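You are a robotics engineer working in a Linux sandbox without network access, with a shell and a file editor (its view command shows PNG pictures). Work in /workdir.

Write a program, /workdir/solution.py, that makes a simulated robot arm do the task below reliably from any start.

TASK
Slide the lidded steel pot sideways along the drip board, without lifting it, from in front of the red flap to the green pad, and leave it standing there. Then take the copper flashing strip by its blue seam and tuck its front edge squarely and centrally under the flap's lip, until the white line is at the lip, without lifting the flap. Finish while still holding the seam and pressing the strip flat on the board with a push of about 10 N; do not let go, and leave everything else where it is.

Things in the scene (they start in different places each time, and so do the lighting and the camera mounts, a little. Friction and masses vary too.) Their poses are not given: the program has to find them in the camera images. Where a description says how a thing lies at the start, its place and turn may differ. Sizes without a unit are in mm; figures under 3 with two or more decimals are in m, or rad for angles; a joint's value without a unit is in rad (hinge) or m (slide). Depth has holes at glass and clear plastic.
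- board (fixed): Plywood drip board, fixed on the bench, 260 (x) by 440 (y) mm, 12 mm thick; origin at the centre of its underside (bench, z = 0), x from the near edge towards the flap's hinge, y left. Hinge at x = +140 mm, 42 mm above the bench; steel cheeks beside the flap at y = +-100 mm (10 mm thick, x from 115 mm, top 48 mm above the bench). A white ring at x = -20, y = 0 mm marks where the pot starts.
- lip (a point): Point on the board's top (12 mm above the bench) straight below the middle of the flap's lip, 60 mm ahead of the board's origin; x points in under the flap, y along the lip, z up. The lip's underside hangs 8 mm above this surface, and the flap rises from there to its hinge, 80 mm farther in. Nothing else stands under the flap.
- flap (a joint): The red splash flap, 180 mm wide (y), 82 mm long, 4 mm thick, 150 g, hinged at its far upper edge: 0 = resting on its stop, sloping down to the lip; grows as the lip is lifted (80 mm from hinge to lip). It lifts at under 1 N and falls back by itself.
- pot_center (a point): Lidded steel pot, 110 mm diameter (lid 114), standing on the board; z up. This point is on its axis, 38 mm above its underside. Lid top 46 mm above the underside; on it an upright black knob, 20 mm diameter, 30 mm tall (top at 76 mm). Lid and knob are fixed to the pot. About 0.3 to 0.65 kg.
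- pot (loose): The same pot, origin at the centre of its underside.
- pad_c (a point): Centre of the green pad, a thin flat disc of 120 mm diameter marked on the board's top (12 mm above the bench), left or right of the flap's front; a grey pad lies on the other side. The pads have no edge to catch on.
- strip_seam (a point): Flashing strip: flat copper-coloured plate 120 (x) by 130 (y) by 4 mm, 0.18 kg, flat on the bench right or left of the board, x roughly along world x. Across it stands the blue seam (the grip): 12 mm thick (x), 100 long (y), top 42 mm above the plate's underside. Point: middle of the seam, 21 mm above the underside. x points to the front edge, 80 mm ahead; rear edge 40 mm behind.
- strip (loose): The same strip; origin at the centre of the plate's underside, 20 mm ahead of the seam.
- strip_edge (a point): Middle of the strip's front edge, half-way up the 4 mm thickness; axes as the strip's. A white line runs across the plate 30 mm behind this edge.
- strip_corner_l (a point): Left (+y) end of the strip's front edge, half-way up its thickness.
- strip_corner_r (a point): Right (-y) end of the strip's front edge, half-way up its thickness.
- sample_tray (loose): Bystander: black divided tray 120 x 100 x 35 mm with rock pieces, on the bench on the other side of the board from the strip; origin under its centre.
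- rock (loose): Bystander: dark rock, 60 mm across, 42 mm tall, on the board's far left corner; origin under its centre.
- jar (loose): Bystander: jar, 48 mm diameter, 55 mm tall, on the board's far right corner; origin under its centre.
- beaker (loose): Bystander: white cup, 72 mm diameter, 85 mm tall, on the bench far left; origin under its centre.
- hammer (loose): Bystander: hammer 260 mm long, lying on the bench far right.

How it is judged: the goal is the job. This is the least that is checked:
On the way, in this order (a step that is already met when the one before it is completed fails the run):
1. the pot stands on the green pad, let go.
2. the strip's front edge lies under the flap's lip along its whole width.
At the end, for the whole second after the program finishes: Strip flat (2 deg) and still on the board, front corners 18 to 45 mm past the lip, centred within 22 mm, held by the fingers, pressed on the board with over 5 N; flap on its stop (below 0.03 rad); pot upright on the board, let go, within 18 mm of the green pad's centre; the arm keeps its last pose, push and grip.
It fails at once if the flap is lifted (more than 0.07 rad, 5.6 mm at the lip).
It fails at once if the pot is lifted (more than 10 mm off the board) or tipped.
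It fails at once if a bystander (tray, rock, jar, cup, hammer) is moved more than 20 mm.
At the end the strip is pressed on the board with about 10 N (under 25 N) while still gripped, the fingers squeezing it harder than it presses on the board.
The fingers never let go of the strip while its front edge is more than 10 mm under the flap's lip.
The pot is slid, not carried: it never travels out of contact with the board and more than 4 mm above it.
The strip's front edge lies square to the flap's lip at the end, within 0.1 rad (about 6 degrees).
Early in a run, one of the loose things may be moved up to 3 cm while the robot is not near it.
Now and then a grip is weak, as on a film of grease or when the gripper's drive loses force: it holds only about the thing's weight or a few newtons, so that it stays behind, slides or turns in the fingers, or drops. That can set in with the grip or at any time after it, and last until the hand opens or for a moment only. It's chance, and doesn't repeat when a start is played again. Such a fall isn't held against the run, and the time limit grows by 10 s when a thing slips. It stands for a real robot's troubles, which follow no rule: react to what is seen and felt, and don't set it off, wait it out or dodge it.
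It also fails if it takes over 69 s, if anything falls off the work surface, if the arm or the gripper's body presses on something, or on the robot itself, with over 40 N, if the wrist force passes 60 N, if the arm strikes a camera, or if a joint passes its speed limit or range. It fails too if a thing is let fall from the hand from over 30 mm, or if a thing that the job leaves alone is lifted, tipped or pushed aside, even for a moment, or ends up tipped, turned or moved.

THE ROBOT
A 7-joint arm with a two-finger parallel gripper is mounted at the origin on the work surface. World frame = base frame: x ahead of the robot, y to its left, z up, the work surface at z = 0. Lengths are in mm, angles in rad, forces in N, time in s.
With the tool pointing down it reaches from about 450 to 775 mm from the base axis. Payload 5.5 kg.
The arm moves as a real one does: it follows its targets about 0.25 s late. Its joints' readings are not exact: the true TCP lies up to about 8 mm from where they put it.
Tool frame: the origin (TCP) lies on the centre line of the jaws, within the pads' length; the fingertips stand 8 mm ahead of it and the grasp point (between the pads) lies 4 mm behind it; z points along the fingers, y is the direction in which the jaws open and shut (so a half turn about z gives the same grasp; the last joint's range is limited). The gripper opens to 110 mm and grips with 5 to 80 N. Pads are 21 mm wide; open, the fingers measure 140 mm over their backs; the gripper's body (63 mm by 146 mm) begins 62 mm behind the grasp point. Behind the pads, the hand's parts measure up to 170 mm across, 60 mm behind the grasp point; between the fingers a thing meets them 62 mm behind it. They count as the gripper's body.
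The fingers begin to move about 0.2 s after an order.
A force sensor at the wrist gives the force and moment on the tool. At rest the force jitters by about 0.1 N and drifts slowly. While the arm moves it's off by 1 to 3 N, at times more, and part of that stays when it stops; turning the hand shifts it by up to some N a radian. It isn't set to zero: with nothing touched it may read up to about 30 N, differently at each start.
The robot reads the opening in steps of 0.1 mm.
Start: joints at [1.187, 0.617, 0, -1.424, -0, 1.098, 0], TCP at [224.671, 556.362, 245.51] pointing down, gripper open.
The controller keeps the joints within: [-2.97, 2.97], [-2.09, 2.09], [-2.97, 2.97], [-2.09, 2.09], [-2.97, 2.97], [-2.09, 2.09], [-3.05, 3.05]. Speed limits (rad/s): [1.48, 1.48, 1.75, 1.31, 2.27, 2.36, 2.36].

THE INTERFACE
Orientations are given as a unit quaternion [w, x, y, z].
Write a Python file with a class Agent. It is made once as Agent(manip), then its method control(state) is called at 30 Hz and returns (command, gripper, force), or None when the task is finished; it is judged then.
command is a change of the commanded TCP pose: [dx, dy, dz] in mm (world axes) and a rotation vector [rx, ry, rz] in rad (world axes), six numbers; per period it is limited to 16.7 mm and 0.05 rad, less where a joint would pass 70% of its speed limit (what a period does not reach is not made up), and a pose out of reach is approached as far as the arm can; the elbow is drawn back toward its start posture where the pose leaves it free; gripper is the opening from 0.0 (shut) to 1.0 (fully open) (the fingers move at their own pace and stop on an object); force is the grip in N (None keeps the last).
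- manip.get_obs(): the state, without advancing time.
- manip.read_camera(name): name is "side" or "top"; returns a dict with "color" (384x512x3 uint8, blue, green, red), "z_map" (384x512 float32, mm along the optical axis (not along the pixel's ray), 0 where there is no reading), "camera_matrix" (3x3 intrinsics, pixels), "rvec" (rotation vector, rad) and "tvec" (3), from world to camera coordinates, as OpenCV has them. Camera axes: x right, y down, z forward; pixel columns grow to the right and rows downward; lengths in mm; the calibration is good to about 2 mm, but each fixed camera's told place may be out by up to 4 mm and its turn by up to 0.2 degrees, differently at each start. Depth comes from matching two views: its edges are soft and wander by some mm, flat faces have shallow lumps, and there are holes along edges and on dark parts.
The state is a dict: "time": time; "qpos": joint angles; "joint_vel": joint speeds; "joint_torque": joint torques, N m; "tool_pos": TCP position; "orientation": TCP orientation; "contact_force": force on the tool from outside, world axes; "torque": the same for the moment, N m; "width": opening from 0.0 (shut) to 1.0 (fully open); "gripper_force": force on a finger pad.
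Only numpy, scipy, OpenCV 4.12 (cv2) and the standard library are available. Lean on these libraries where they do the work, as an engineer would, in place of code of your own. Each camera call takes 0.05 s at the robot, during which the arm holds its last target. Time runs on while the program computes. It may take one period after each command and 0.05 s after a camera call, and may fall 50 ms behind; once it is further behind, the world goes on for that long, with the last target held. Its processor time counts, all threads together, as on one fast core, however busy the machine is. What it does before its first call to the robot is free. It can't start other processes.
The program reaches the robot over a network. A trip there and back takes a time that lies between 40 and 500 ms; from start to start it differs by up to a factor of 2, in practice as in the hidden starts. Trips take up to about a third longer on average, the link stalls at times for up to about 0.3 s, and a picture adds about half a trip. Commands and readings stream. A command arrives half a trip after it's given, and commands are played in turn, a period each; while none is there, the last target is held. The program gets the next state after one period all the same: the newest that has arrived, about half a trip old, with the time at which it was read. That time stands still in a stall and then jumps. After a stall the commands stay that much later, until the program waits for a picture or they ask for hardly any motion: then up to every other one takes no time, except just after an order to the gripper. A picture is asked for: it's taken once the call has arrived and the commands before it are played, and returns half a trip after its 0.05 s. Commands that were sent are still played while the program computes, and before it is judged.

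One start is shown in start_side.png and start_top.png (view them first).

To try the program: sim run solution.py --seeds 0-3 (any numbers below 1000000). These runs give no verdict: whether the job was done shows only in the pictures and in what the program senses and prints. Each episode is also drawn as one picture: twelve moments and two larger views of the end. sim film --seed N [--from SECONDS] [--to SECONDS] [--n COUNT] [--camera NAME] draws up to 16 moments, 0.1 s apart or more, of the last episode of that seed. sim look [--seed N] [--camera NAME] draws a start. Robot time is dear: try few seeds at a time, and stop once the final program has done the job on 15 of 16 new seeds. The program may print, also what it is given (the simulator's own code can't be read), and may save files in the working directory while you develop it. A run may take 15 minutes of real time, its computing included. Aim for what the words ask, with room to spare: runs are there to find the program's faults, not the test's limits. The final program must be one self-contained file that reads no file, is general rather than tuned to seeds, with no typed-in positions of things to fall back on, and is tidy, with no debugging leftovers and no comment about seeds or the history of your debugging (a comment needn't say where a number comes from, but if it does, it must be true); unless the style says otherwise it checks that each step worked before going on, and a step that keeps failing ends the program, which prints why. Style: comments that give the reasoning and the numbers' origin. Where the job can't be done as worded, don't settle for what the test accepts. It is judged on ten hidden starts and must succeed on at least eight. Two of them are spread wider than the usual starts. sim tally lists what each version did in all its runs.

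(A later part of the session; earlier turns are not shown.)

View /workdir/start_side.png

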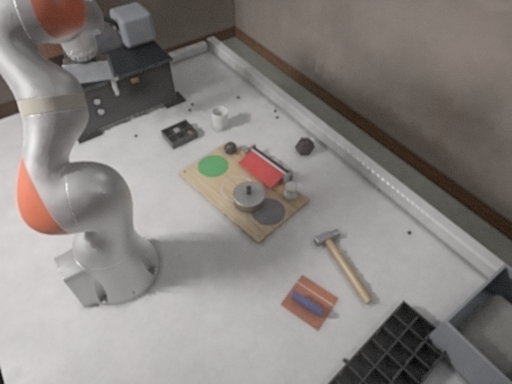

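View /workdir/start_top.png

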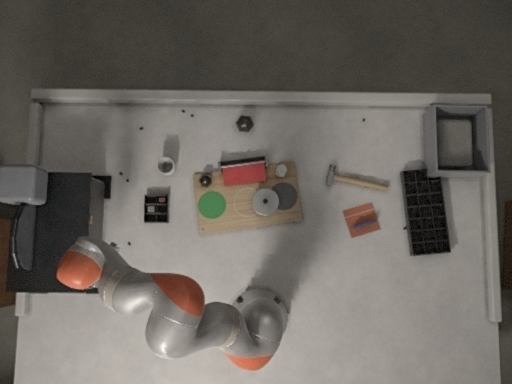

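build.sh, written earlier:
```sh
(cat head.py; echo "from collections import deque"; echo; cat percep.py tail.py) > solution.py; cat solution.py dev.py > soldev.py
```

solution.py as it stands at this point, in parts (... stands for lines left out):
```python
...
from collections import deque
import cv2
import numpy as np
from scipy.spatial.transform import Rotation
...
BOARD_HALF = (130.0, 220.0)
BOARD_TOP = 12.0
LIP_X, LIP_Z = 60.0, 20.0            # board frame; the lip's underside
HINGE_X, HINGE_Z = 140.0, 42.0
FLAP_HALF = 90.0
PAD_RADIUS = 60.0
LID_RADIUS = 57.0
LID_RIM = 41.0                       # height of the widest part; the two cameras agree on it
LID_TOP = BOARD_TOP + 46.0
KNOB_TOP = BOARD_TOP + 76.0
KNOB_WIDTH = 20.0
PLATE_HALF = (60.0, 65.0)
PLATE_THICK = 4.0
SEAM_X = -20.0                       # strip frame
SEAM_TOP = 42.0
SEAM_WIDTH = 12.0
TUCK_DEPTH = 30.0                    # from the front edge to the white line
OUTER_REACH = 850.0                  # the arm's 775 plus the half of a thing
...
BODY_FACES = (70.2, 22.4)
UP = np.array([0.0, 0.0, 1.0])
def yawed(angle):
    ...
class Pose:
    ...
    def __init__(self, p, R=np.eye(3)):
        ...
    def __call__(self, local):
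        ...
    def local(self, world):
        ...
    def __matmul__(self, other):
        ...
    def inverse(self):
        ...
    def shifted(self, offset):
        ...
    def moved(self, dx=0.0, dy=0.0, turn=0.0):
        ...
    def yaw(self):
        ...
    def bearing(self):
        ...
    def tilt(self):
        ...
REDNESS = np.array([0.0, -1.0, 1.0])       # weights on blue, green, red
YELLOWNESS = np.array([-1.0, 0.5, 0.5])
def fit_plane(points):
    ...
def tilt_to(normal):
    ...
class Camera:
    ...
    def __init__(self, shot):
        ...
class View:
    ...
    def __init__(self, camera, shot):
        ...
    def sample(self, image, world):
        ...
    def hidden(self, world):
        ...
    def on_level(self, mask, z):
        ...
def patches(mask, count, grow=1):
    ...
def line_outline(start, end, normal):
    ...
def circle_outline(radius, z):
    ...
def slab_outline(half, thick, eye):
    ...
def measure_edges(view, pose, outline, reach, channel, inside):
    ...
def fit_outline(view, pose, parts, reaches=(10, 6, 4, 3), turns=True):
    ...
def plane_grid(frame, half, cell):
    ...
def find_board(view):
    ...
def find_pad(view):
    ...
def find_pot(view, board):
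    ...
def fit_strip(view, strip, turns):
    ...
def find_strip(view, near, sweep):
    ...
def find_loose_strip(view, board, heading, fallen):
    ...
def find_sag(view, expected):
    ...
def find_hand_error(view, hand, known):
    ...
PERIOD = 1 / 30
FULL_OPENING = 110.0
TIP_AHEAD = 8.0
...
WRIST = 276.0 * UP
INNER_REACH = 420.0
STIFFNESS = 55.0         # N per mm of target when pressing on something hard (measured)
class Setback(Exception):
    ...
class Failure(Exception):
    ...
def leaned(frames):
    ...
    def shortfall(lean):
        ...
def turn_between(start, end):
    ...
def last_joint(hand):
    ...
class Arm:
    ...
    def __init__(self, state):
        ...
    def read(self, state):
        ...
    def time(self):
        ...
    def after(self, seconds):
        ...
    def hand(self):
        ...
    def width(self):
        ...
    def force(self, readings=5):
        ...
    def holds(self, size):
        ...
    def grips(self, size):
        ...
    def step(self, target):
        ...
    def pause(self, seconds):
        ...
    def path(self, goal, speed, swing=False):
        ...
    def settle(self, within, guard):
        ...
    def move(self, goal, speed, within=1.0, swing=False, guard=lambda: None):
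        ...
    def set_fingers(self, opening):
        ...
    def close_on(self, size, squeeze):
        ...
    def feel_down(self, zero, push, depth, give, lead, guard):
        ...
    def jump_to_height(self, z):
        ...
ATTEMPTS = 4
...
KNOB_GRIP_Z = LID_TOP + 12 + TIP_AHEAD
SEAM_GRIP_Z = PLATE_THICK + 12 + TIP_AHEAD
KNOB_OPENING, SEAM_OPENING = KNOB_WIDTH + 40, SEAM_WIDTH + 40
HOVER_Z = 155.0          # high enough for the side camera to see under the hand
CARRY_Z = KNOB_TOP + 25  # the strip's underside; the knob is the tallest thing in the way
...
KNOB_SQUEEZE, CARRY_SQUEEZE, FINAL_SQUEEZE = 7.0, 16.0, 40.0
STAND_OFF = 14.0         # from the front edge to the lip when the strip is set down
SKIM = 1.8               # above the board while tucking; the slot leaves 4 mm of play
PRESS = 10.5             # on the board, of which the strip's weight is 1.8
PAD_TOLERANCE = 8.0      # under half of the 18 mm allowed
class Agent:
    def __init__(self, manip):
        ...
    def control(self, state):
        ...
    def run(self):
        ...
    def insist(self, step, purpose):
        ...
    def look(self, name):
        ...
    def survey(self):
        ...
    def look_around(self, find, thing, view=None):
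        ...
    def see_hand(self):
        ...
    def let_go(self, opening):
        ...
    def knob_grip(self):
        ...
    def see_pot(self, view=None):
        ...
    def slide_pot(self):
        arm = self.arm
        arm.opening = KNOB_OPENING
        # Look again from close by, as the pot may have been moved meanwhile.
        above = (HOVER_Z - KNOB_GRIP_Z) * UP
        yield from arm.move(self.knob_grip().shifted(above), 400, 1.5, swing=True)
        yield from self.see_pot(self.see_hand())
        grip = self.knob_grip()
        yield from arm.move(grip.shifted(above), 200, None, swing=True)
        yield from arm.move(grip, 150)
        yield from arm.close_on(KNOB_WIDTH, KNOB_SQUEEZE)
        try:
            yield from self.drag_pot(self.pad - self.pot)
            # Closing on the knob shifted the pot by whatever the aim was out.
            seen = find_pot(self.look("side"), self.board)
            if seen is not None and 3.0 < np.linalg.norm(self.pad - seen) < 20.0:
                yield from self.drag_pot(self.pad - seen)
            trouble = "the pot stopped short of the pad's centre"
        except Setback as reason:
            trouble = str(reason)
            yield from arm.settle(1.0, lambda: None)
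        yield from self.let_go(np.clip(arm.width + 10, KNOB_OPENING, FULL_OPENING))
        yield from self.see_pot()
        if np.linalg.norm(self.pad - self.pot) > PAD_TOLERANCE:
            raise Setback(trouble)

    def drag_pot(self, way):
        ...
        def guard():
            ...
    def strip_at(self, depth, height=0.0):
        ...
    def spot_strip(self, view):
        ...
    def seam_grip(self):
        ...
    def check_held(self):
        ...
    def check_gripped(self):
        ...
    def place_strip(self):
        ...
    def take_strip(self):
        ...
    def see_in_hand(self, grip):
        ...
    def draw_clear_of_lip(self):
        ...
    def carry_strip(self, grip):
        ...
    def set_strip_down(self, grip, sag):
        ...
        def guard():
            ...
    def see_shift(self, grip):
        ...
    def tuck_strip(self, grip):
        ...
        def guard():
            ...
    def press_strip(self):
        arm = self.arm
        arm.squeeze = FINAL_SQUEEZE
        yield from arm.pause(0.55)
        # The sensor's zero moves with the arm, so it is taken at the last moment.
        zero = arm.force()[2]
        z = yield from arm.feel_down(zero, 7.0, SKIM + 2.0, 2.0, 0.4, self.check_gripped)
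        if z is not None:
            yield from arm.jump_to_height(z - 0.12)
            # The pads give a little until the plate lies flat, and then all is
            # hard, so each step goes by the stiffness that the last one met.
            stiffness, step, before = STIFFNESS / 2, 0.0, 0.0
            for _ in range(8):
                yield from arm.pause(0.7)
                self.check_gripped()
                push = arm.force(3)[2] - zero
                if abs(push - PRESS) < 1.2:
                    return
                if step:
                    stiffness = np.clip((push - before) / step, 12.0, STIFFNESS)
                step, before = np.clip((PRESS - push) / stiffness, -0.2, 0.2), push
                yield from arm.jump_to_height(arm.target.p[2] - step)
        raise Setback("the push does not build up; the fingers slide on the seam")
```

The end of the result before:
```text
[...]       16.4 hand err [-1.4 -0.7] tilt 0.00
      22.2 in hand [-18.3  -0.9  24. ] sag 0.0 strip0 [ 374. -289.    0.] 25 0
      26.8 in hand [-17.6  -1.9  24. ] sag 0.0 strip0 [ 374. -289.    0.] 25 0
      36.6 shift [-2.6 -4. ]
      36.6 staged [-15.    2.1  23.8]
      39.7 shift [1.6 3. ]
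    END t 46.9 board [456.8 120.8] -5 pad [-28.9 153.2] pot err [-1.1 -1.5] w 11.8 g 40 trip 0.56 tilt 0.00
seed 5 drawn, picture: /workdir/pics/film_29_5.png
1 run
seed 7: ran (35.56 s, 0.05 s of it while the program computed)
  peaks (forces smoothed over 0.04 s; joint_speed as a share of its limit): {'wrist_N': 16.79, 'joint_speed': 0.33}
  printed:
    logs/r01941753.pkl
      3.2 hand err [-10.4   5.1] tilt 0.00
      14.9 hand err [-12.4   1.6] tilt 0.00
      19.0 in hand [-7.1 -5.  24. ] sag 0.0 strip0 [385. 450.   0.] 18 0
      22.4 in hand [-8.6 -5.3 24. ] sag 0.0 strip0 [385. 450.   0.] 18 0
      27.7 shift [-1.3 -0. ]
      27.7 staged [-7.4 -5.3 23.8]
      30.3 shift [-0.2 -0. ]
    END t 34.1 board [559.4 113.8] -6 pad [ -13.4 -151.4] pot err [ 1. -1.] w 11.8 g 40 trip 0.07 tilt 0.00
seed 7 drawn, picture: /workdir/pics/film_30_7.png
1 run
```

```bash
cd /workdir; python3 - <<'E'
s=open('tail.py').read()
s=s.replace('''                if abs(push - PRESS) < 1.2:
''','''                if abs(push - PRESS) < 1.2:
                    print(f"{arm.time:.1f} s: the strip is tucked in and pressed with {push:.1f} N")
''')
s=s.replace('''        if np.linalg.norm(self.pad - self.pot) > PAD_TOLERANCE:
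            raise Setback(trouble)
''','''        miss = np.linalg.norm(self.pad - self.pot)
        if miss > PAD_TOLERANCE:
            raise Setback(trouble)
        print(f"{arm.time:.1f} s: the pot stands {miss:.1f} mm from the pad's centre")
''')
open('tail.py','w').write(s)
E
sh build.sh; python3 -m pyflakes solution.py 2>&1 | head; awk 'length>120' solution.py; cat solution.py | head -330
```

```bash
cd /workdir; tail -n +331 solution.py
```

```text
        corners = self.board.local(self.strip([[x * PLATE_HALF[0], y * PLATE_HALF[1], 0] for x in (-1, 1) for y in (-1, 1)]))
        yield from arm.move(self.strip_at(-STAND_OFF, CARRY_Z - BOARD_TOP) @ grip, 330, swing=True, guard=self.check_held)
"""Slide the pot to the green pad, then tuck the flashing strip under the flap.

Each behaviour is a generator that yields one command per control period, so
the job reads from top to bottom in Agent.  Every step is checked by sight or
by feel; a step that went wrong raises Setback and is tried again from a new
look at the scene.  Lengths are in mm, angles in rad, forces in N.
"""
from collections import deque

import cv2
import numpy as np
from scipy.spatial.transform import Rotation

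# ---------------------------------------------------------------------------
# Sizes from the task's description (mm).
# ---------------------------------------------------------------------------
BOARD_HALF = (130.0, 220.0)
BOARD_TOP = 12.0
LIP_X, LIP_Z = 60.0, 20.0            # board frame; the lip's underside
HINGE_X, HINGE_Z = 140.0, 42.0
FLAP_HALF = 90.0
PAD_RADIUS = 60.0
LID_RADIUS = 57.0
LID_RIM = 41.0                       # height of the widest part; the two cameras agree on it
LID_TOP = BOARD_TOP + 46.0
KNOB_TOP = BOARD_TOP + 76.0
KNOB_WIDTH = 20.0
PLATE_HALF = (60.0, 65.0)
PLATE_THICK = 4.0
SEAM_X = -20.0                       # strip frame
SEAM_TOP = 42.0
SEAM_WIDTH = 12.0
TUCK_DEPTH = 30.0                    # from the front edge to the white line
OUTER_REACH = 850.0                  # the arm's 775 plus the half of a thing
# From the TCP to the end and side faces of the gripper's body as depth shows
# them, measured against things held in the fingers (scatter 1.5 mm).
BODY_FACES = (70.2, 22.4)
UP = np.array([0.0, 0.0, 1.0])


def yawed(angle):
    return Rotation.from_rotvec(angle * UP).as_matrix()


class Pose:
    """A rigid frame: world = R @ local + p."""

    def __init__(self, p, R=np.eye(3)):
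        self.p, self.R = np.array(p, float), np.array(R, float)

    def __call__(self, local):
        return np.asarray(local, float) @ self.R.T + self.p

    def local(self, world):
        return (np.asarray(world, float) - self.p) @ self.R

    def __matmul__(self, other):
        return Pose(self(other.p), self.R @ other.R)

    def inverse(self):
        return Pose(self.local([0, 0, 0]), self.R.T)

    def shifted(self, offset):
        """The frame after a step along the world's axes."""
        return Pose(self.p + offset, self.R)

    def moved(self, dx=0.0, dy=0.0, turn=0.0):
        """The frame after a step within its own xy plane."""
        return Pose(self([dx, dy, 0.0]), self.R @ yawed(turn))

    @property
    def yaw(self):
        return np.arctan2(self.R[1, 0], self.R[0, 0])

    @property
    def bearing(self):
        """The direction in which the frame lies from the robot's base."""
        return np.arctan2(self.p[1], self.p[0])

    @property
    def tilt(self):
        return np.arccos(np.clip(self.R[2, 2], -1.0, 1.0))


# ---------------------------------------------------------------------------
# Seeing.  A pixel covers 3 to 4 mm and depth is lumpy, so depth only gives
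# rough places and tells what is hidden; exact places come from fitting the
# known outlines, at their known heights, to colour edges.
# ---------------------------------------------------------------------------
REDNESS = np.array([0.0, -1.0, 1.0])       # weights on blue, green, red
YELLOWNESS = np.array([-1.0, 0.5, 0.5])


def fit_plane(points):
    """A point on, and the upward normal of, the plane most points lie in."""
    for _ in range(4):
        centre = points.mean(0)
        offsets = points - centre
        normal = np.linalg.eigh(offsets.T @ offsets)[1][:, 0]
        miss = offsets @ normal
        points = points[abs(miss) <= 2.2 * miss.std()]
    return centre, normal * np.sign(normal[2])


def tilt_to(normal):
    """The shortest rotation that takes the vertical to `normal`."""
    return Rotation.align_vectors([normal], [UP])[0].as_matrix()


class Camera:
    """A fixed camera whose told pose is corrected on its first picture."""

    def __init__(self, shot):
        self.K = np.array(shot["camera_matrix"], float)
        to_camera = cv2.Rodrigues(np.array(shot["rvec"], float))[0]
        self.pose = Pose(-to_camera.T @ np.ravel(shot["tvec"]), to_camera.T)
        rows, cols = np.indices(shot["z_map"].shape)
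        self.rays = np.dstack([cols, rows, np.ones_like(rows)]) @ np.linalg.inv(self.K).T
        # The told turn may be out by 0.2 degrees, 7 mm at the top camera's
        # distance.  The bench is known to be z = 0, which gives back both
        # tilts and the height; being grey, it also gives the white balance.
        depth = shot["z_map"][::2, ::2]
        points = self.pose(self.rays[::2, ::2] * depth[..., None])
        bench = (depth > 0) & (abs(points[..., 2]) < 25) & (np.hypot(points[..., 0], points[..., 1]) < OUTER_REACH)
        centre, normal = fit_plane(points[bench])
        height = (self.pose.p - centre) @ normal
        self.pose = Pose([*self.pose.p[:2], height], tilt_to(normal).T @ self.pose.R)
        self.white = np.median(shot["color"][::2, ::2][bench], axis=0).astype(np.float32)


class View:
    """One picture, with its pixels sorted by colour and placed in the world."""

    def __init__(self, camera, shot):
        self.camera = camera
        self.colour = shot["color"].astype(np.float32) / camera.white
        self.depth = cv2.medianBlur(np.asarray(shot["z_map"], np.float32), 3)
        self.points = camera.pose(camera.rays * self.depth[..., None])
        # Shares of the brightness do not change in shadow.  Measured (a, b):
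        # bench (0, 0), wood (0.03, 0.06), copper (0.135, 0.05), flap (0.265, 0),
        # pad (-0.16, 0.12), seam (0.02, -0.08).  Sheen can halve both numbers
        # but keeps their ratio, so the limits go mostly by that.
        blue, green, red = cv2.split(cv2.GaussianBlur(self.colour, (3, 3), 0.6))
        total = blue + green + red + 0.05
        a, b = (red - green) / total, (green - blue) / total
        # Only what is low and within reach counts, which leaves out the arm's
        # orange shells and the room; very dark pixels have no telling hue.
        x, y, z = cv2.split(self.points)
        usable = (self.depth > 0) & (z > -40) & (z < 190) & (np.hypot(x, y) < OUTER_REACH) & (total > 0.5)
        self.wood = usable & (a > 0.0) & (b > 0.7 * a) & (b > 0.022)
        self.red = patches(usable & (a > 0.11) & (b < 0.12 * a), 1)[0]
        # Where the flap's red blurs into the wood it looks like copper.
        fringe = cv2.dilate(self.red.astype(np.uint8), np.ones((7, 7), np.uint8)) > 0
        self.copper = usable & (a > 0.045) & (b < 0.7 * a) & (b > -0.25 * a) & ~fringe
        # Eroding drops stray pixels, and the soft depth at the plate's edges.
        self.copper_core = cv2.erode(self.copper.astype(np.uint8), np.ones((3, 3), np.uint8)) > 0
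        self.green = usable & (a < -0.035) & (b > 0.02)
        self.blue = usable & (b < -0.025) & (a < 0.1)

    def sample(self, image, world):
        """The values of `image` where an (n, m, 3) array of points appears."""
        pixels = self.camera.pose.local(world) @ self.camera.K.T
        pixels = (pixels[..., :2] / pixels[..., 2:]).astype(np.float32)
        return cv2.remap(np.asarray(image, np.float32), pixels, None, cv2.INTER_LINEAR)

    def hidden(self, world):
        """Where something stands before the points, beyond the depth's noise."""
        return self.sample(self.depth, world) < 0.986 * self.camera.pose.local(world)[..., 2]

    def on_level(self, mask, z):
        """Where the rays through the masked pixels meet the height z."""
        rays = self.camera.rays[mask] @ self.camera.pose.R.T
        eye = self.camera.pose.p
        return eye + rays * ((z - eye[2]) / rays[:, 2:])


def patches(mask, count, grow=1):
    """The `count` largest connected parts of a mask, largest first, bridging
    gaps of `grow` pixels.  Where there are fewer, the rest are empty."""
    joined = cv2.dilate(mask.astype(np.uint8), np.ones((grow, grow), np.uint8))
    _, labels = cv2.connectedComponents(joined)
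    sizes = np.bincount(labels[mask], minlength=count)
    return [mask & (labels == label) for label in np.argsort(-sizes)[:count]]


def line_outline(start, end, normal):
    """Rows of (point, outward normal), every 4 mm along a straight edge."""
    points = np.linspace(start, end, int(np.linalg.norm(np.subtract(end, start)) / 4))
    return np.hstack([points, np.tile([*normal, 0.0], (len(points), 1))])


def circle_outline(radius, z):
    angles = np.linspace(0, 2 * np.pi, 90, endpoint=False)
    normals = np.c_[np.cos(angles), np.sin(angles), np.zeros_like(angles)]
    return np.hstack([radius * normals + z * UP, normals])


def slab_outline(half, thick, eye):
    """A slab's silhouette: the lower edge of each side that faces the eye,
    the upper edge of the others.  The corners, rounded by blur, are left out."""
    edges = []
    for normal in np.array([(1, 0), (-1, 0), (0, 1), (0, -1)], float):
        middle, along = normal * half, abs(normal[::-1]) * np.subtract(half, 8)
        z = 0.0 if (eye[:2] - middle) @ normal > 0 else thick
        edges.append(line_outline([*(middle - along), z], [*(middle + along), z], normal))
    return np.vstack(edges)


def measure_edges(view, pose, outline, reach, channel, inside):
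    """How far outward of each outline point the picture's edge lies, and
    whether it was seen.  `channel` is a hue that falls across the edge and
    `inside` a mask that holds just within it; either may be None."""
    # Hue is smeared over several pixels but ignores shadows, so it serves for
    # the wide searches; brightness is sharp and settles the last few mm.
    by_hue = channel is not None and reach > 5
    span = 6 if by_hue else 2
    steps = np.arange(-reach - span - 2.0, reach + span + 2.5)
    world = pose(outline[:, None, :3] + steps[:, None] * outline[:, None, 3:])
    profile = view.sample(view.colour, world)
    fall = (profile[:, :-2 * span] - profile[:, 2 * span:]) / (profile.mean((1, 2), keepdims=True) + 0.02)
    fall = fall @ channel if by_hue else np.linalg.norm(fall, axis=2)
    rows, peak = np.arange(len(fall)), fall[:, 2:-2].argmax(1) + 2
    strength = fall[rows, peak]
    # The centroid of the peak's upper half places the edge within a pixel.
    weight = np.maximum(fall - 0.5 * strength[:, None], 0)
    weight *= abs(np.arange(fall.shape[1]) - peak[:, None]) <= span + 2
    offset = weight @ steps[span:-span] / (weight.sum(1) + 1e-9)
    around = pose(outline[:, None, :3] + (offset[:, None] + [-8, 0, 6])[..., None] * outline[:, None, 3:])
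    seen = (strength > 0.05) & ~view.hidden(around).any(1)
    if inside is not None:
        seen &= view.sample(inside, around)[:, 0] > 0.4
    return offset, seen


def fit_outline(view, pose, parts, reaches=(10, 6, 4, 3), turns=True):
    """Move `pose` in its plane until the parts, each (outline, channel, inside),
    lie on the picture's edges.  Returns it and the number of outline points
    that bear it out along its x and along its y."""
    outline = np.vstack([part[0] for part in parts])
    x, y, _, nx, ny, _ = outline.T
    # The turn is counted in mm at a 100 mm arm, to weigh like the shifts.
    # The fourth unknown, held near zero, lets all edges swell or shrink alike.
    slopes = np.c_[nx, ny, turns * (x * ny - y * nx) / 100, np.ones_like(x)]
    for reach in reaches:
        found = [measure_edges(view, pose, part[0], reach, *part[1:]) for part in parts]
        offset, seen = (np.concatenate(column) for column in zip(*found))
        step = np.zeros(4)
        for spread in (reach, 3.0, 2.0, 1.5, 1.5):
            weight = seen / (1 + ((offset - slopes @ step) / spread) ** 2) ** 2
            normal_matrix = slopes.T @ (slopes * weight[:, None])
            step = np.linalg.solve(normal_matrix + np.diag([0.02, 0.02, 0.02, 3.0]), slopes.T @ (weight * offset))
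        pose = pose.moved(step[0], step[1], step[2] / 100)
    return pose, np.diag(normal_matrix)[:2]


def plane_grid(frame, half, cell):
    """World points of a square grid in a frame's xy plane (rows: y, columns: x)."""
    x, y = np.meshgrid(*2 * [np.arange(-half, half + 0.1, cell)])
    return frame(np.dstack([x, y, np.zeros_like(x)]))


def find_board(view):
    """The board's frame, from its own outline and the red flap's."""
    flap = view.on_level(view.red, (LIP_Z + HINGE_Z) / 2)
    if len(flap) < 200:
        return None
    corners = cv2.boxPoints(cv2.minAreaRect(flap[:, :2].astype(np.float32)))
    centre = corners.mean(0)
    inward = min(corners[1] - corners[0], corners[2] - corners[1], key=np.linalg.norm)
    inward = inward * np.sign(inward @ centre)      # the lip faces the robot
    guess = Pose([*centre, 0.0], yawed(np.arctan2(inward[1], inward[0]))).moved(-(LIP_X + HINGE_X) / 2 + 3)
    eye = guess.local(view.camera.pose.p)
    flap = [line_outline([LIP_X, -80, LIP_Z + 1], [LIP_X, 80, LIP_Z + 1], (-1, 0))]
    for side in (-1, 1):
        # The sloping sides, up to where the cheeks begin to hide them.
        ends = np.array([LIP_X + 8, LIP_X + 48])
        z = np.interp(ends, [LIP_X, HINGE_X], [LIP_Z + 2, HINGE_Z]) + (-2 if side * eye[1] > FLAP_HALF else 2)
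        flap.append(line_outline([ends[0], side * FLAP_HALF, z[0]], [ends[1], side * FLAP_HALF, z[1]], (0, side)))
    parts = [(slab_outline(BOARD_HALF, BOARD_TOP, eye), YELLOWNESS, view.wood), (np.vstack(flap), REDNESS, view.red)]
    board, support = fit_outline(view, guess, parts, (16, 8, 6))
    return board if support.min() > 15 else None


def find_pad(view):
    """The green pad's centre; the pot may cover part of it."""
    patch = view.on_level(patches(view.green, 1)[0], BOARD_TOP)
    if len(patch) < 100:
        return None
    centre = cv2.minEnclosingCircle(patch[:, :2].astype(np.float32))[0]
    pad, support = fit_outline(view, Pose([*centre, BOARD_TOP]),
                               [(circle_outline(PAD_RADIUS, 0.0), -REDNESS, view.green)], turns=False)
    return pad.p if support.min() > 6 else None


def find_pot(view, board):
    """The centre of the pot's underside, from its lid: the one wide disc at
    that height on the board."""
    cell = 3.0
    grid = plane_grid(Pose(board(LID_TOP * UP), board.R), 300, cell)
    height = view.sample(view.points[..., 2], grid)
    votes = np.where(height > KNOB_TOP, 0.0, np.where(height > LID_TOP - 14, 1.0, -1.0))
    votes[view.sample(view.wood | view.red | view.green, grid) > 0.5] = -1.0
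    radius = np.linalg.norm(plane_grid(Pose([0, 0, 0]), 72, cell), axis=2)
    disc = np.where(radius < LID_RADIUS, 1.0, np.where(radius < 72, -0.5, 0.0))
    score = cv2.filter2D(votes, -1, disc / (disc > 0).sum())
    score[(abs(board.local(grid)[..., :2]) > BOARD_HALF).any(2)] = 0
    best = np.unravel_index(score.argmax(), score.shape)
    if score[best] < 0.35:
        return None
    pot, support = fit_outline(view, Pose([*grid[best][:2], BOARD_TOP]),
                               [(circle_outline(LID_RADIUS, LID_RIM), None, None)],
                               (7, 5, 4), turns=False)
    return pot.p if support.min() > 6 else None


def fit_strip(view, strip, turns):
    outline = slab_outline(PLATE_HALF, PLATE_THICK, strip.local(view.camera.pose.p))
    return fit_outline(view, strip, [(outline, REDNESS, view.copper)], turns=turns)


def find_strip(view, near, sweep):
    """The strip's frame and its support (see fit_outline), given a frame in
    its underside's plane that is within 70 mm and `sweep` rad of it."""
    cell = 3.0
    grid = plane_grid(Pose(near(PLATE_THICK * UP), near.R), 165, cell)
    votes = np.where(view.hidden(grid), 0, 2 * view.sample(view.copper, grid) - 1).astype(np.float32)
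    # The plate is nearly square; it is the seam that tells its front.
    seam_votes = view.sample(view.blue, grid + near.R @ (0.6 * SEAM_TOP * UP))
    stencil = plane_grid(Pose([0, 0, 0]), 93, cell)
    best = (-np.inf, None)
```

```text
    for turn in np.linspace(-sweep, sweep, 2 * int(sweep / 0.1) + 1):
        x, y, _ = np.moveaxis(stencil @ yawed(turn), 2, 0)
        outside = np.maximum(abs(x) - PLATE_HALF[0], abs(y) - PLATE_HALF[1])
        plate = np.where(outside < 0, 1.0, np.where(outside < 12, -0.5, 0.0)).astype(np.float32)
        seam = 3 * ((abs(x - SEAM_X) < 10) & (abs(y) < 50)).astype(np.float32)
        score = cv2.matchTemplate(votes, plate, cv2.TM_CCORR) + cv2.matchTemplate(seam_votes, seam, cv2.TM_CCORR)
        _, top, _, place = cv2.minMaxLoc(score)
        if top > best[0]:
            best = (top, near.moved(*(np.array(place) - len(score) // 2) * cell, turn))
    score, strip = best
    # Less than a tenth of the plate's cells speaking for it is no sighting.
    if score < 0.1 * 4 * np.prod(PLATE_HALF) / cell ** 2:
        return near, np.zeros(2)
    return fit_strip(view, strip, turns=sweep > 0)


def find_loose_strip(view, board, heading, fallen):
    """The strip's frame wherever it lies.  Unless it has `fallen`, it is known
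    to lie flat on the bench or the board, roughly facing `heading`."""
    for patch in patches(view.copper_core, 3, grow=11):
        points = view.points[patch]
        if len(points) < 40:
            break
        centre, normal = fit_plane(points)
        plane = Pose(centre - PLATE_THICK * normal, tilt_to(normal) @ yawed(heading))
        level = BOARD_TOP if (abs(board.local(centre)[:2]) < BOARD_HALF).all() else 0.0
        # Depth gives the tilt to about 0.04 rad from the side and 0.07 from above;
        # with one end on the board's edge it would be 12 / 130 = 0.09 or more.
        if abs(centre[2] - PLATE_THICK - level) < 10 and (plane.tilt < 0.075 or not fallen):
            plane = Pose([*centre[:2], level], yawed(heading))
        elif not fallen or plane.tilt > 0.8:
            continue        # something else, or too steep to be taken from above
        strip, support = find_strip(view, plane, np.pi if fallen else 1.3)
        if support.min() > 5:
            return strip
    return None


def find_sag(view, expected):
    """How far the held strip's plate is below where it should be, by depth."""
    points = expected.local(view.points[view.copper_core])
    heights = points[(abs(points) < (90, 110, 45)).all(1), 2]
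    sag = PLATE_THICK - np.median(heights) if len(heights) >= 30 else 0.0
    return sag if abs(sag) > 5.0 else 0.0       # depth alone is out by up to 3 mm


def find_hand_error(view, hand, known):
    """How far sideways the camera sees the hand from where the joints put it.

    The two upright faces of the gripper's body that face the camera give one
    direction each; for a face that hardly shows, the `known` error is kept."""
    facing = np.sign(hand.local(view.camera.pose.p)[:2])
    points = hand.local(view.points[view.depth > 0])
    x, y = (points[(points[:, 2] > 80) & (points[:, 2] < 125), :2] * facing).T
    faces = (x[(abs(y) < 10) & (x > 45) & (x < 95)], y[(abs(x) < 50) & (y > 0) & (y < 48)])
    error = known @ hand.R
    for axis, face in enumerate(faces):
        if len(face) >= 30:
            error[axis] = facing[axis] * (np.median(face) - BODY_FACES[axis])
    return (hand.R @ error) * [1, 1, 0]


# ---------------------------------------------------------------------------
# Moving.  The hand's frame has its origin at the TCP, x along the jaws' travel
# and z back towards the wrist, so that a hand pointing down is only yawed.
# ---------------------------------------------------------------------------
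PERIOD = 1 / 30
FULL_OPENING = 110.0
TIP_AHEAD = 8.0
# The start joints give the start TCP with links of 420 and 400 mm and the wrist
# 276 mm behind the TCP.  With the elbow at its limit of 2.09 rad such links
# keep the wrist 412 mm from the shoulder; 8 mm are added to stay off the limit.
WRIST = 276.0 * UP
INNER_REACH = 420.0
STIFFNESS = 55.0         # N per mm of target when pressing on something hard (measured)


class Setback(Exception):
    """A step did not work, but may if it is tried again."""


class Failure(Exception):
    """The job cannot be finished."""


def leaned(frames):
    """The least lean about the jaws' axis with which the arm reaches all the
    given hand frames.  Such a lean leaves the pads flat on what they grip."""
    def shortfall(lean):
        return max(0.0, *(INNER_REACH - np.linalg.norm((frame @ lean)(WRIST)[:2]) for frame in frames))

    angles = sorted(np.linspace(-0.4, 0.4, 41), key=abs)
    return min((Pose([0, 0, 0], Rotation.from_rotvec([angle, 0, 0]).as_matrix()) for angle in angles), key=shortfall)


def turn_between(start, end):
    return Rotation.from_matrix(end.R @ start.R.T).as_rotvec()


def last_joint(hand):
    """Roughly the last joint's angle: zero with the jaws square to the arm."""
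    return (hand.yaw - hand.bearing + np.pi / 2) % (2 * np.pi) - np.pi


class Arm:
    """Keeps the commanded pose and the latest readings; makes the motions."""

    def __init__(self, state):
        self.recent = deque([state], maxlen=5)      # distinct readings, newest last
        self.target = self.hand
        self.opening, self.squeeze = FULL_OPENING, None
        self.trips = []                             # the network's round trips, as timed

    def read(self, state):
        if state["time"] > self.time:
            self.recent.append(state)

    @property
    def time(self):
        return self.recent[-1]["time"]

    def after(self, seconds):
        """The time of a reading that is `seconds` past the arrival of a
        command given now."""
        return self.time + np.median(self.trips) + seconds

    @property
    def hand(self):
        state = self.recent[-1]
        tool = Rotation.from_quat(np.roll(state["orientation"], -1)).as_matrix()
        return Pose(state["tool_pos"], np.c_[tool[:, 1], tool[:, 0], -tool[:, 2]])

    @property
    def width(self):
        return self.recent[-1]["width"] * FULL_OPENING

    def force(self, readings=5):
        return np.mean([state["contact_force"] for state in self.recent][-readings:], axis=0)

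    def holds(self, size):
        """Whether the fingers are stopped by a thing of this size."""
        return abs(self.width - size) < 3.0

    def grips(self, size):
        """Whether they also squeeze it about as hard as they were told to."""
        return self.holds(size) and max(state["gripper_force"] for state in self.recent) > 0.6 * self.squeeze

    def step(self, target):
        command = np.r_[target.p - self.target.p, turn_between(self.target, target)]
        self.target = target
        yield command

    def pause(self, seconds):
        """Hold the target until the readings show it that long in force."""
        until = self.after(seconds)
        while self.time < until:
            yield np.zeros(6)

    def path(self, goal, speed, swing=False):
        """Poses, one a period, that ease from the target to `goal`.  A swing
        takes the wrist round the base, as a chord would cut inside its reach."""
        start, turn = self.target, turn_between(self.target, goal)
        if abs(last_joint(goal) - last_joint(start) + goal.bearing - start.bearing - turn[2]) > np.pi:
            turn *= 1 - 2 * np.pi / np.linalg.norm(turn)    # the short way passes the joint's stop
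        # The easing peaks at 1.5 times its mean speed.  1.1 rad/s, with the
        # base turning too, is within the 70% of its limit the last joint may use.
        seconds = 1.5 * max(np.linalg.norm(goal.p - start.p) / speed, np.linalg.norm(turn) / 1.1)
        count = max(int(np.ceil(seconds / PERIOD)), 6)
        polar = np.array([[np.hypot(x, y), np.arctan2(y, x), z] for x, y, z in (start(WRIST), goal(WRIST))])
        for time in np.arange(1, count + 1) / count:
            share = time * time * (3 - 2 * time)
            R = Rotation.from_rotvec(share * turn).as_matrix() @ start.R
            if swing:
                # Height is given up late, to stay above things for longer.
                shares = np.array([share, share, share ** 2 if goal.p[2] < start.p[2] else share])
                radius, bearing, z = polar[0] + shares * (polar[1] - polar[0])
                yield Pose([radius * np.cos(bearing), radius * np.sin(bearing), z] - R @ WRIST, R)
            else:
                yield Pose(start.p + share * (goal.p - start.p), R)

    def settle(self, within, guard):
        """Wait for the arm to reach its target; False if it stops short."""
        due = self.after(0.9)       # the arm's lag and a stall, with room to spare
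        while np.linalg.norm(self.hand.p - self.target.p) > within:
            guard()
            drift = np.linalg.norm(np.subtract(self.recent[-1]["tool_pos"], self.recent[0]["tool_pos"]))
            if self.time > due and (drift < 0.03 or self.time > due + 1.5):
                return False
            yield np.zeros(6)
        return True

    def move(self, goal, speed, within=1.0, swing=False, guard=lambda: None):
        """Go to `goal`, calling `guard` (which may raise Setback) on the way.
        With `within` None, the next move follows on without a stop."""
        for _ in range(2):
            for pose in self.path(goal, speed, swing):
                guard()
                yield from self.step(pose)
            if within is None or (yield from self.settle(within, guard)):
                return
            # The controller dropped part of the motion: count from where it is.
            self.target = self.hand
        if np.linalg.norm(self.hand.p - goal.p) > 4.0:
            raise Failure(f"the arm cannot reach {goal.p.round()}")

    def set_fingers(self, opening):
        self.opening = opening
        until = self.after(2.0)
        while abs(self.width - opening) > 2.0:
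            if self.time > until:
                raise Failure("the fingers do not open")
            yield np.zeros(6)

    def close_on(self, size, squeeze):
        """Shut the fingers, slowly enough to nudge an off-centre thing into
        the middle rather than to knock it."""
        self.squeeze = squeeze
        while self.opening > size - 4:
            self.opening -= 70 * PERIOD
            yield np.zeros(6)
        self.opening = 0.0
        until = self.after(1.0)
        while self.time < until and not self.grips(size):
            yield np.zeros(6)
        yield from self.pause(0.15)

    def feel_down(self, zero, push, depth, give, lead, guard):
        """Sink until the upward force is `push` above `zero`, and return the
        height at which it was.  Returns None if it is not met within `depth`,
        or within `give` of the first touch.

        What is felt is late by the arm's lag and a network trip, and contact
        is stiff.  So the target never leads the reading by more than `lead`,
        which bounds the force to about lead * STIFFNESS however slow the link."""
        floor = self.hand.p[2] - depth
        while True:
            guard()
            z, felt = self.hand.p[2], self.force(1)[2] - zero
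            if felt > push:
                return z
            if felt > 1.2:
                floor = max(floor, z - give)
            if z < floor:
                return None
            sink = np.clip(self.target.p[2] - (z - lead), 0.0, 2.5 * PERIOD)
            yield from self.step(self.target.shifted(-sink * UP))

    def jump_to_height(self, z):
        """A small vertical step with no easing, to take a load off at once."""
        yield from self.step(self.target.shifted((z - self.target.p[2]) * UP))


# ---------------------------------------------------------------------------
# The job.
# ---------------------------------------------------------------------------
ATTEMPTS = 4
# Fingertips stay 12 mm above the lid and the plate: the arm's 8 mm of error
# and 4 to spare.  Open, they clear knob and seam by 20 mm on either side.
KNOB_GRIP_Z = LID_TOP + 12 + TIP_AHEAD
SEAM_GRIP_Z = PLATE_THICK + 12 + TIP_AHEAD
KNOB_OPENING, SEAM_OPENING = KNOB_WIDTH + 40, SEAM_WIDTH + 40
HOVER_Z = 155.0          # high enough for the side camera to see under the hand
CARRY_Z = KNOB_TOP + 25  # the strip's underside; the knob is the tallest thing in the way
# Light grips are safety clutches: the pads slide at about 2.3 times the squeeze
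# (measured), well before the wrist's 60 N.  The last is four times the press.
KNOB_SQUEEZE, CARRY_SQUEEZE, FINAL_SQUEEZE = 7.0, 16.0, 40.0
STAND_OFF = 14.0         # from the front edge to the lip when the strip is set down
SKIM = 1.8               # above the board while tucking; the slot leaves 4 mm of play
PRESS = 10.5             # on the board, of which the strip's weight is 1.8
PAD_TOLERANCE = 8.0      # under half of the 18 mm allowed


class Agent:
    def __init__(self, manip):
        self.manip = manip
        self.arm = None
        self.job = self.run()
        self.cameras = {}
        self.board = self.pad = self.pot = self.strip = None
        self.hand_error = np.zeros(3)   # the hand as seen, less the hand as read
        self.fallen = False             # whether the strip may be lying askew
        self.half_turn = None           # which way round the hand takes the seam

    def control(self, state):
        if self.arm is None:
            self.arm = Arm(state)
        self.arm.read(state)
        try:
            command = next(self.job)
        except StopIteration:
            return None
        except Failure as reason:
            print(f"Giving up: {reason}")
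            return None
        return command, self.arm.opening / FULL_OPENING, self.arm.squeeze

    def run(self):
        yield from self.insist(self.survey, "find the board, pad and pot")
        yield from self.insist(self.slide_pot, "slide the pot")
        yield from self.insist(self.place_strip, "tuck the strip")

    def insist(self, step, purpose):
        for _ in range(ATTEMPTS):
            try:
                return (yield from step())
            except Setback as reason:
                print(f"{self.arm.time:.1f} s: {reason}")
        raise Failure(f"could not {purpose} in {ATTEMPTS} tries")

    # ----- looking ---------------------------------------------------------

    def look(self, name):
        asked = self.arm.time
        shot = self.manip.read_camera(name)
        self.arm.read(self.manip.get_obs())
        # A picture takes its own 0.05 s and about one and a half trips.
        self.arm.trips.append(max(self.arm.time - asked - 0.05, 0.0) / 1.5)
        if name not in self.cameras:
            self.cameras[name] = Camera(shot)
        return View(self.cameras[name], shot)

    def survey(self):
        """Find the fixed things and the pot while the arm is out of the way."""
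        yield np.zeros(6)
        views = [self.look("side"), self.look("top")]
        boards = [find_board(view) for view in views]
        if None in boards or np.linalg.norm(boards[0].p - boards[1].p) > 25:
            raise Setback("the cameras do not both show the board")
        # The cameras' errors are independent, so the mean is the best guess.
< truncated lines 330-331 >
...olerances are on.
        self.board = Pose((boards[0].p + boards[1].p) / 2, yawed((boards[0].yaw + boards[1].yaw) / 2))
        # The top camera comes last and so has the say: less is hidden from it.
        for view, board in zip(views, boards):
            shift = self.board.p - board.p
            pad, pot = find_pad(view), find_pot(view, board)
            self.pad = self.pad if pad is None else pad + shift
            self.pot = self.pot if pot is None else pot + shift
            view.camera.pose = view.camera.pose.shifted(shift)
        if self.pad is None or self.pot is None:
            raise Setback("the pad or the pot is not to be seen")

    def look_around(self, find, thing, view=None):
        """Look for a thing, first in `view` if one is at hand, and swing the
        arm aside if it hides it."""
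        found = None if view is None else find(view)
        if found is not None:
            return found
        for _ in range(3):
            for name in ("side", "top"):
                found = find(self.look(name))
                if found is not None:
                    return found
            # The side camera stands on the right, so left is out of its way;
            # but not past a bearing of 1 rad, near where the arm started.
            turn = 0.45 if self.arm.target.bearing < 0.55 else -0.9
            yield from self.arm.move(Pose([0, 0, 0], yawed(turn)) @ self.arm.target, 400, 5.0, swing=True)
        raise Setback(f"the {thing} is not to be seen")

    def see_hand(self):
        """Measure the arm's error where it stands; returns the picture.  Arm
        and cameras can disagree by more than the half-width of a pad."""
        view = self.look("side")
        self.hand_error = find_hand_error(view, self.arm.target, self.hand_error)
        return view

    def let_go(self, opening):
        """Open the fingers and draw them straight back, up to hovering height."""
        arm = self.arm
        yield from arm.set_fingers(opening)
        yield from arm.move(arm.target.shifted(max(HOVER_Z - arm.target.p[2], 0) * UP), 250, 15.0)

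    # ----- the pot ---------------------------------------------------------

    def knob_grip(self):
        """The hand on the knob, its jaws along the way to the pad: one pad
        then pushes the pot squarely, without relying on friction."""
        way = self.board.local(self.pad) - self.board.local(self.pot)
        slant = np.clip(-np.arctan2(way[0] * np.sign(way[1]), abs(way[1])), -0.5, 0.5)
        R = yawed(self.board.yaw + np.pi / 2 + slant)
        ends = [Pose([*place[:2], KNOB_GRIP_Z], R).shifted(-self.hand_error) for place in (self.pot, self.pad)]
        return ends[0] @ leaned(ends)

    def see_pot(self, view=None):
        self.pot = yield from self.look_around(lambda view: find_pot(view, self.board), "pot", view)

    def slide_pot(self):
        arm = self.arm
        arm.opening = KNOB_OPENING
        # Look again from close by, as the pot may have been moved meanwhile.
        above = (HOVER_Z - KNOB_GRIP_Z) * UP
        yield from arm.move(self.knob_grip().shifted(above), 400, 1.5, swing=True)
        yield from self.see_pot(self.see_hand())
        grip = self.knob_grip()
        yield from arm.move(grip.shifted(above), 200, None, swing=True)
        yield from arm.move(grip, 150)
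        yield from arm.close_on(KNOB_WIDTH, KNOB_SQUEEZE)
        try:
            yield from self.drag_pot(self.pad - self.pot)
            # Closing on the knob shifted the pot by whatever the aim was out.
            seen = find_pot(self.look("side"), self.board)
            if seen is not None and 3.0 < np.linalg.norm(self.pad - seen) < 20.0:
                yield from self.drag_pot(self.pad - seen)
            trouble = "the pot stopped short of the pad's centre"
        except Setback as reason:
            trouble = str(reason)
            yield from arm.settle(1.0, lambda: None)
        yield from self.let_go(np.clip(arm.width + 10, KNOB_OPENING, FULL_OPENING))
        yield from self.see_pot()
        miss = np.linalg.norm(self.pad - self.pot)
        if miss > PAD_TOLERANCE:
            raise Setback(trouble)
        print(f"{arm.time:.1f} s: the pot stands {miss:.1f} mm from the pad's centre")

    def drag_pot(self, way):
        """Slide the gripped pot, bearing lightly down on it all the way."""
        arm = self.arm

        def guard():
            if not arm.grips(KNOB_WIDTH):
                raise Setback("no firm grip on the knob")
            if np.linalg.norm((arm.force(2) - zero)[:2]) > 25:
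                raise Setback("the pot is stuck")

        zero, sunk = arm.force(), 0.0
        for pose in arm.path(arm.target.shifted(way), 110):
            guard()
            # The arm's level is not quite the board's.  Sinking whenever the
            # push fades keeps the pot down; a surplus slides the pads instead.
            if arm.force(2)[2] - zero[2] < 2.0:
                sunk = min(sunk + 0.5 * PERIOD, 2.5)
            yield from arm.step(pose.shifted(-sunk * UP))
        yield from arm.settle(1.0, guard)

    # ----- the strip -------------------------------------------------------

    def strip_at(self, depth, height=0.0):
        """The strip square and central, its front edge `depth` past the lip."""
        return self.board @ Pose([LIP_X + depth - PLATE_HALF[0], 0, BOARD_TOP + height])

    def spot_strip(self, view):
        heading = self.board.yaw if self.strip is None else self.strip.yaw
        return find_loose_strip(view, self.board, heading, self.fallen)

    def seam_grip(self):
        """The hand's frame in the strip's, fit for both taking and tucking it."""
        aim = np.array([SEAM_X, 0, SEAM_GRIP_Z]) - self.hand_error @ self.strip.R
        # Of the two ways round, take the one that keeps the last joint nearer
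        # its middle, and stay with it unless it comes near the stop at 3.05.
        grips = {half_turn: Pose(aim, yawed(half_turn)) for half_turn in (0.0, np.pi)}
        if self.half_turn is None or abs(last_joint(self.strip @ grips[self.half_turn])) > 2.4:
            self.half_turn = min(grips, key=lambda half_turn: abs(last_joint(self.strip @ grips[half_turn])))
        grip = grips[self.half_turn]
        return grip @ leaned([self.strip @ grip, self.strip_at(-STAND_OFF) @ grip])

    def check_held(self):
        if self.arm.width < SEAM_WIDTH / 2:
            self.fallen = True
            raise Setback("the strip fell out of the fingers")

    def check_gripped(self):
        if not self.arm.grips(SEAM_WIDTH):
            raise Setback("no firm grip on the seam")

    def place_strip(self):
        grip = yield from self.take_strip()
        try:
            self.check_gripped()
            grip, sag = yield from self.carry_strip(grip)
            grip = yield from self.set_strip_down(grip, sag)
            yield from self.tuck_strip(grip)
        except Setback:
            # The strip rests on something by now, or has left the fingers.
            yield from self.let_go(SEAM_OPENING)
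            raise

    def take_strip(self):
        """Shut the fingers on the seam; returns the hand's frame in the strip's."""
        arm = self.arm
        arm.opening = SEAM_OPENING
        self.strip = yield from self.look_around(self.spot_strip, "strip")
        above = Pose((HOVER_Z - SEAM_GRIP_Z) * UP)
        hover = self.strip @ above @ self.seam_grip()
        if np.linalg.norm((hover.p - arm.target.p)[:2]) > 40:
            yield from arm.move(hover, 400, 1.5, swing=True)
            # From here the side camera has a clear view, and a late one.
            self.strip = self.spot_strip(self.see_hand()) or self.strip
        grip = self.seam_grip()
        yield from arm.move(self.strip @ above @ grip, 200, None, swing=True)
        yield from arm.move(self.strip @ grip, 200)
        yield from arm.close_on(SEAM_WIDTH, CARRY_SQUEEZE)
        return grip

    def see_in_hand(self, grip):
        """The grip corrected by sight, which also takes out the arm's error at
        this spot, and how far the strip is from the plane it should be in."""
        view, hand = self.look("side"), self.arm.hand
        expected = hand @ grip.inverse()
        sag = find_sag(view, expected)
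        seen, support = find_strip(view, expected @ Pose(-sag * UP), 0.0)
        # The pads fix the turn; only shifts are taken, and only well-seen ones.
        return Pose(-expected.local(seen.p) * [*(support > 4), 0]) @ grip, sag

    def draw_clear_of_lip(self):
        """A fallen strip may have a corner under the flap, and would lift it."""
        corners = self.board.local(self.strip([[x * PLATE_HALF[0], y * PLATE_HALF[1], 0] for x in (-1, 1) for y in (-1, 1)]))
        under = corners[(abs(corners[:, 1]) < FLAP_HALF + 10) & (corners[:, 2] < LIP_Z - PLATE_THICK)]
        overlap = under[:, 0].max(initial=0.0) - (LIP_X - 5.0)
        if overlap > 0:
            back = self.arm.target.shifted(self.board.R @ [-overlap, 0, 1.0])
            yield from self.arm.move(back, 50, 3.0, guard=self.check_held)

    def carry_strip(self, grip):
        """Bring the strip to hang before the lip; returns as see_in_hand."""
        arm = self.arm
        yield from self.draw_clear_of_lip()
        # A trial lift, so that a poor grip shows while there is no way to fall.
        start = arm.target
        yield from arm.move(start.shifted(14 * UP), 60, guard=self.check_held)
        seen, sag = self.see_in_hand(grip)
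        if sag or not arm.grips(SEAM_WIDTH):
            yield from arm.move(start, 40, guard=self.check_held)
            raise Setback("the strip slid in the fingers when lifted")
        offset = self.strip_at(-STAND_OFF).inverse() @ self.strip
        if offset.tilt < 0.01 and abs(offset.yaw) < 0.15 and np.linalg.norm(offset.p) < 20:
            return seen, 0.0        # taken anew before the lip: no need to go up
        raised = Pose([*(arm.target @ grip.inverse()).p[:2], CARRY_Z], yawed(self.strip.yaw))
        yield from arm.move(raised @ grip, 250, 15.0, guard=self.check_held)
        yield from arm.move(self.strip_at(-STAND_OFF, CARRY_Z - BOARD_TOP) @ grip, 330, swing=True, guard=self.check_held)
        return self.see_in_hand(grip)

    def set_strip_down(self, grip, sag):
        """Find the board by feel; returns the grip for which the strip is on it."""
        arm = self.arm

        def guard():
            self.check_held()
            if arm.force(2)[2] - zero > 12.0:
                raise Setback("the strip met the board early; it has slid in the fingers")

        # Should the strip fall now, the fingers would snap shut and come down
        # on its seam, so the fast part of the way ends above that height.
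        clear = self.strip_at(-STAND_OFF, SEAM_TOP - (SEAM_GRIP_Z - TIP_AHEAD) + 10.0) @ grip
        if arm.target.p[2] > clear.p[2]:
            yield from arm.move(clear, 200, 4.0, guard=self.check_held)
        zero = arm.force()[2]
        if sag:
            yield from arm.move(self.strip_at(-STAND_OFF, abs(sag) + 2.0) @ grip, 40, guard=guard)
            raise Setback("the strip slid in the fingers on the way")
        # The height is known from where the strip lay.  Between the two spots
        # the arm's error changes by a mm or two; a tilted start adds depth's error.
        margin = 3.5 + 4.0 * (self.strip.tilt > 0.01)
        yield from arm.move(self.strip_at(-STAND_OFF, margin) @ grip, 70, 0.25, guard=guard)
        # A push of 11 N turns a strip that sits askew in the pads until it lies
        # flat (that takes about 5), and shows up a grip too weak for the press.
        z = yield from arm.feel_down(arm.force()[2], 11.0, margin + 5.0, 2.8, 0.6, self.check_gripped)
        if z is None:
            raise Setback("the strip gives way in the fingers when set down")
        yield from arm.jump_to_height(z + SKIM)
        grip = Pose((z - (self.strip_at(0) @ grip).p[2]) * UP) @ grip
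        yield from arm.settle(0.3, self.check_gripped)
        # One more look, now that the strip's height is known exactly.
        return Pose(-self.see_shift(grip)) @ grip

    def see_shift(self, grip):
        """How far the strip is seen from where `grip` puts it, in its own
        frame; zero along an axis whose edges are hidden."""
        view, expected = self.look("side"), self.arm.hand @ grip.inverse()
        seen, support = fit_strip(view, expected, turns=False)
        return expected.local(seen.p) * [*(support > 8), 0]

    def tuck_strip(self, grip):
        """Slide the strip in just above the board, and press it down."""
        arm = self.arm
        outside = self.strip_at(-STAND_OFF, SKIM) @ grip

        def guard():
            self.check_gripped()
            if np.linalg.norm(arm.force(2) - zero) > 8.0:
                raise Setback("the strip caught on the way in")

        zero = arm.force()
        yield from arm.move(outside, 40, None, guard=guard)
        try:
            yield from arm.move(self.strip_at(TUCK_DEPTH, SKIM) @ grip, 40, 0.25, guard=guard)
            # About half of what is allowed: 12 mm in depth, 22 mm sideways.
            if (abs(self.see_shift(grip)[:2]) > (7.0, 12.0)).any():
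                raise Setback("the strip is not seen where it should be under the lip")
            yield from self.press_strip()
        except Setback:
            # It must not be let go under the flap.  The jaws close along the
            # way out, so even a poor grip draws it back.
            yield from arm.jump_to_height(max(arm.target.p[2], arm.hand.p[2] + 0.5))
            yield from arm.move(Pose([*outside.p[:2], arm.target.p[2]], outside.R), 60)
            raise

    def press_strip(self):
        arm = self.arm
        arm.squeeze = FINAL_SQUEEZE
        yield from arm.pause(0.55)
        # The sensor's zero moves with the arm, so it is taken at the last moment.
        zero = arm.force()[2]
        z = yield from arm.feel_down(zero, 7.0, SKIM + 2.0, 2.0, 0.4, self.check_gripped)
        if z is not None:
            yield from arm.jump_to_height(z - 0.12)
            # The pads give a little until the plate lies flat, and then all is
            # hard, so each step goes by the stiffness that the last one met.
            stiffness, step, before = STIFFNESS / 2, 0.0, 0.0
            for _ in range(8):
                yield from arm.pause(0.7)
                self.check_gripped()
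                push = arm.force(3)[2] - zero
                if abs(push - PRESS) < 1.2:
                    print(f"{arm.time:.1f} s: the strip is tucked in and pressed with {push:.1f} N")
                    return
                if step:
                    stiffness = np.clip((push - before) / step, 12.0, STIFFNESS)
                step, before = np.clip((PRESS - push) / stiffness, -0.2, 0.2), push
                yield from arm.jump_to_height(arm.target.p[2] - step)
        raise Setback("the push does not build up; the fingers slide on the seam")
```

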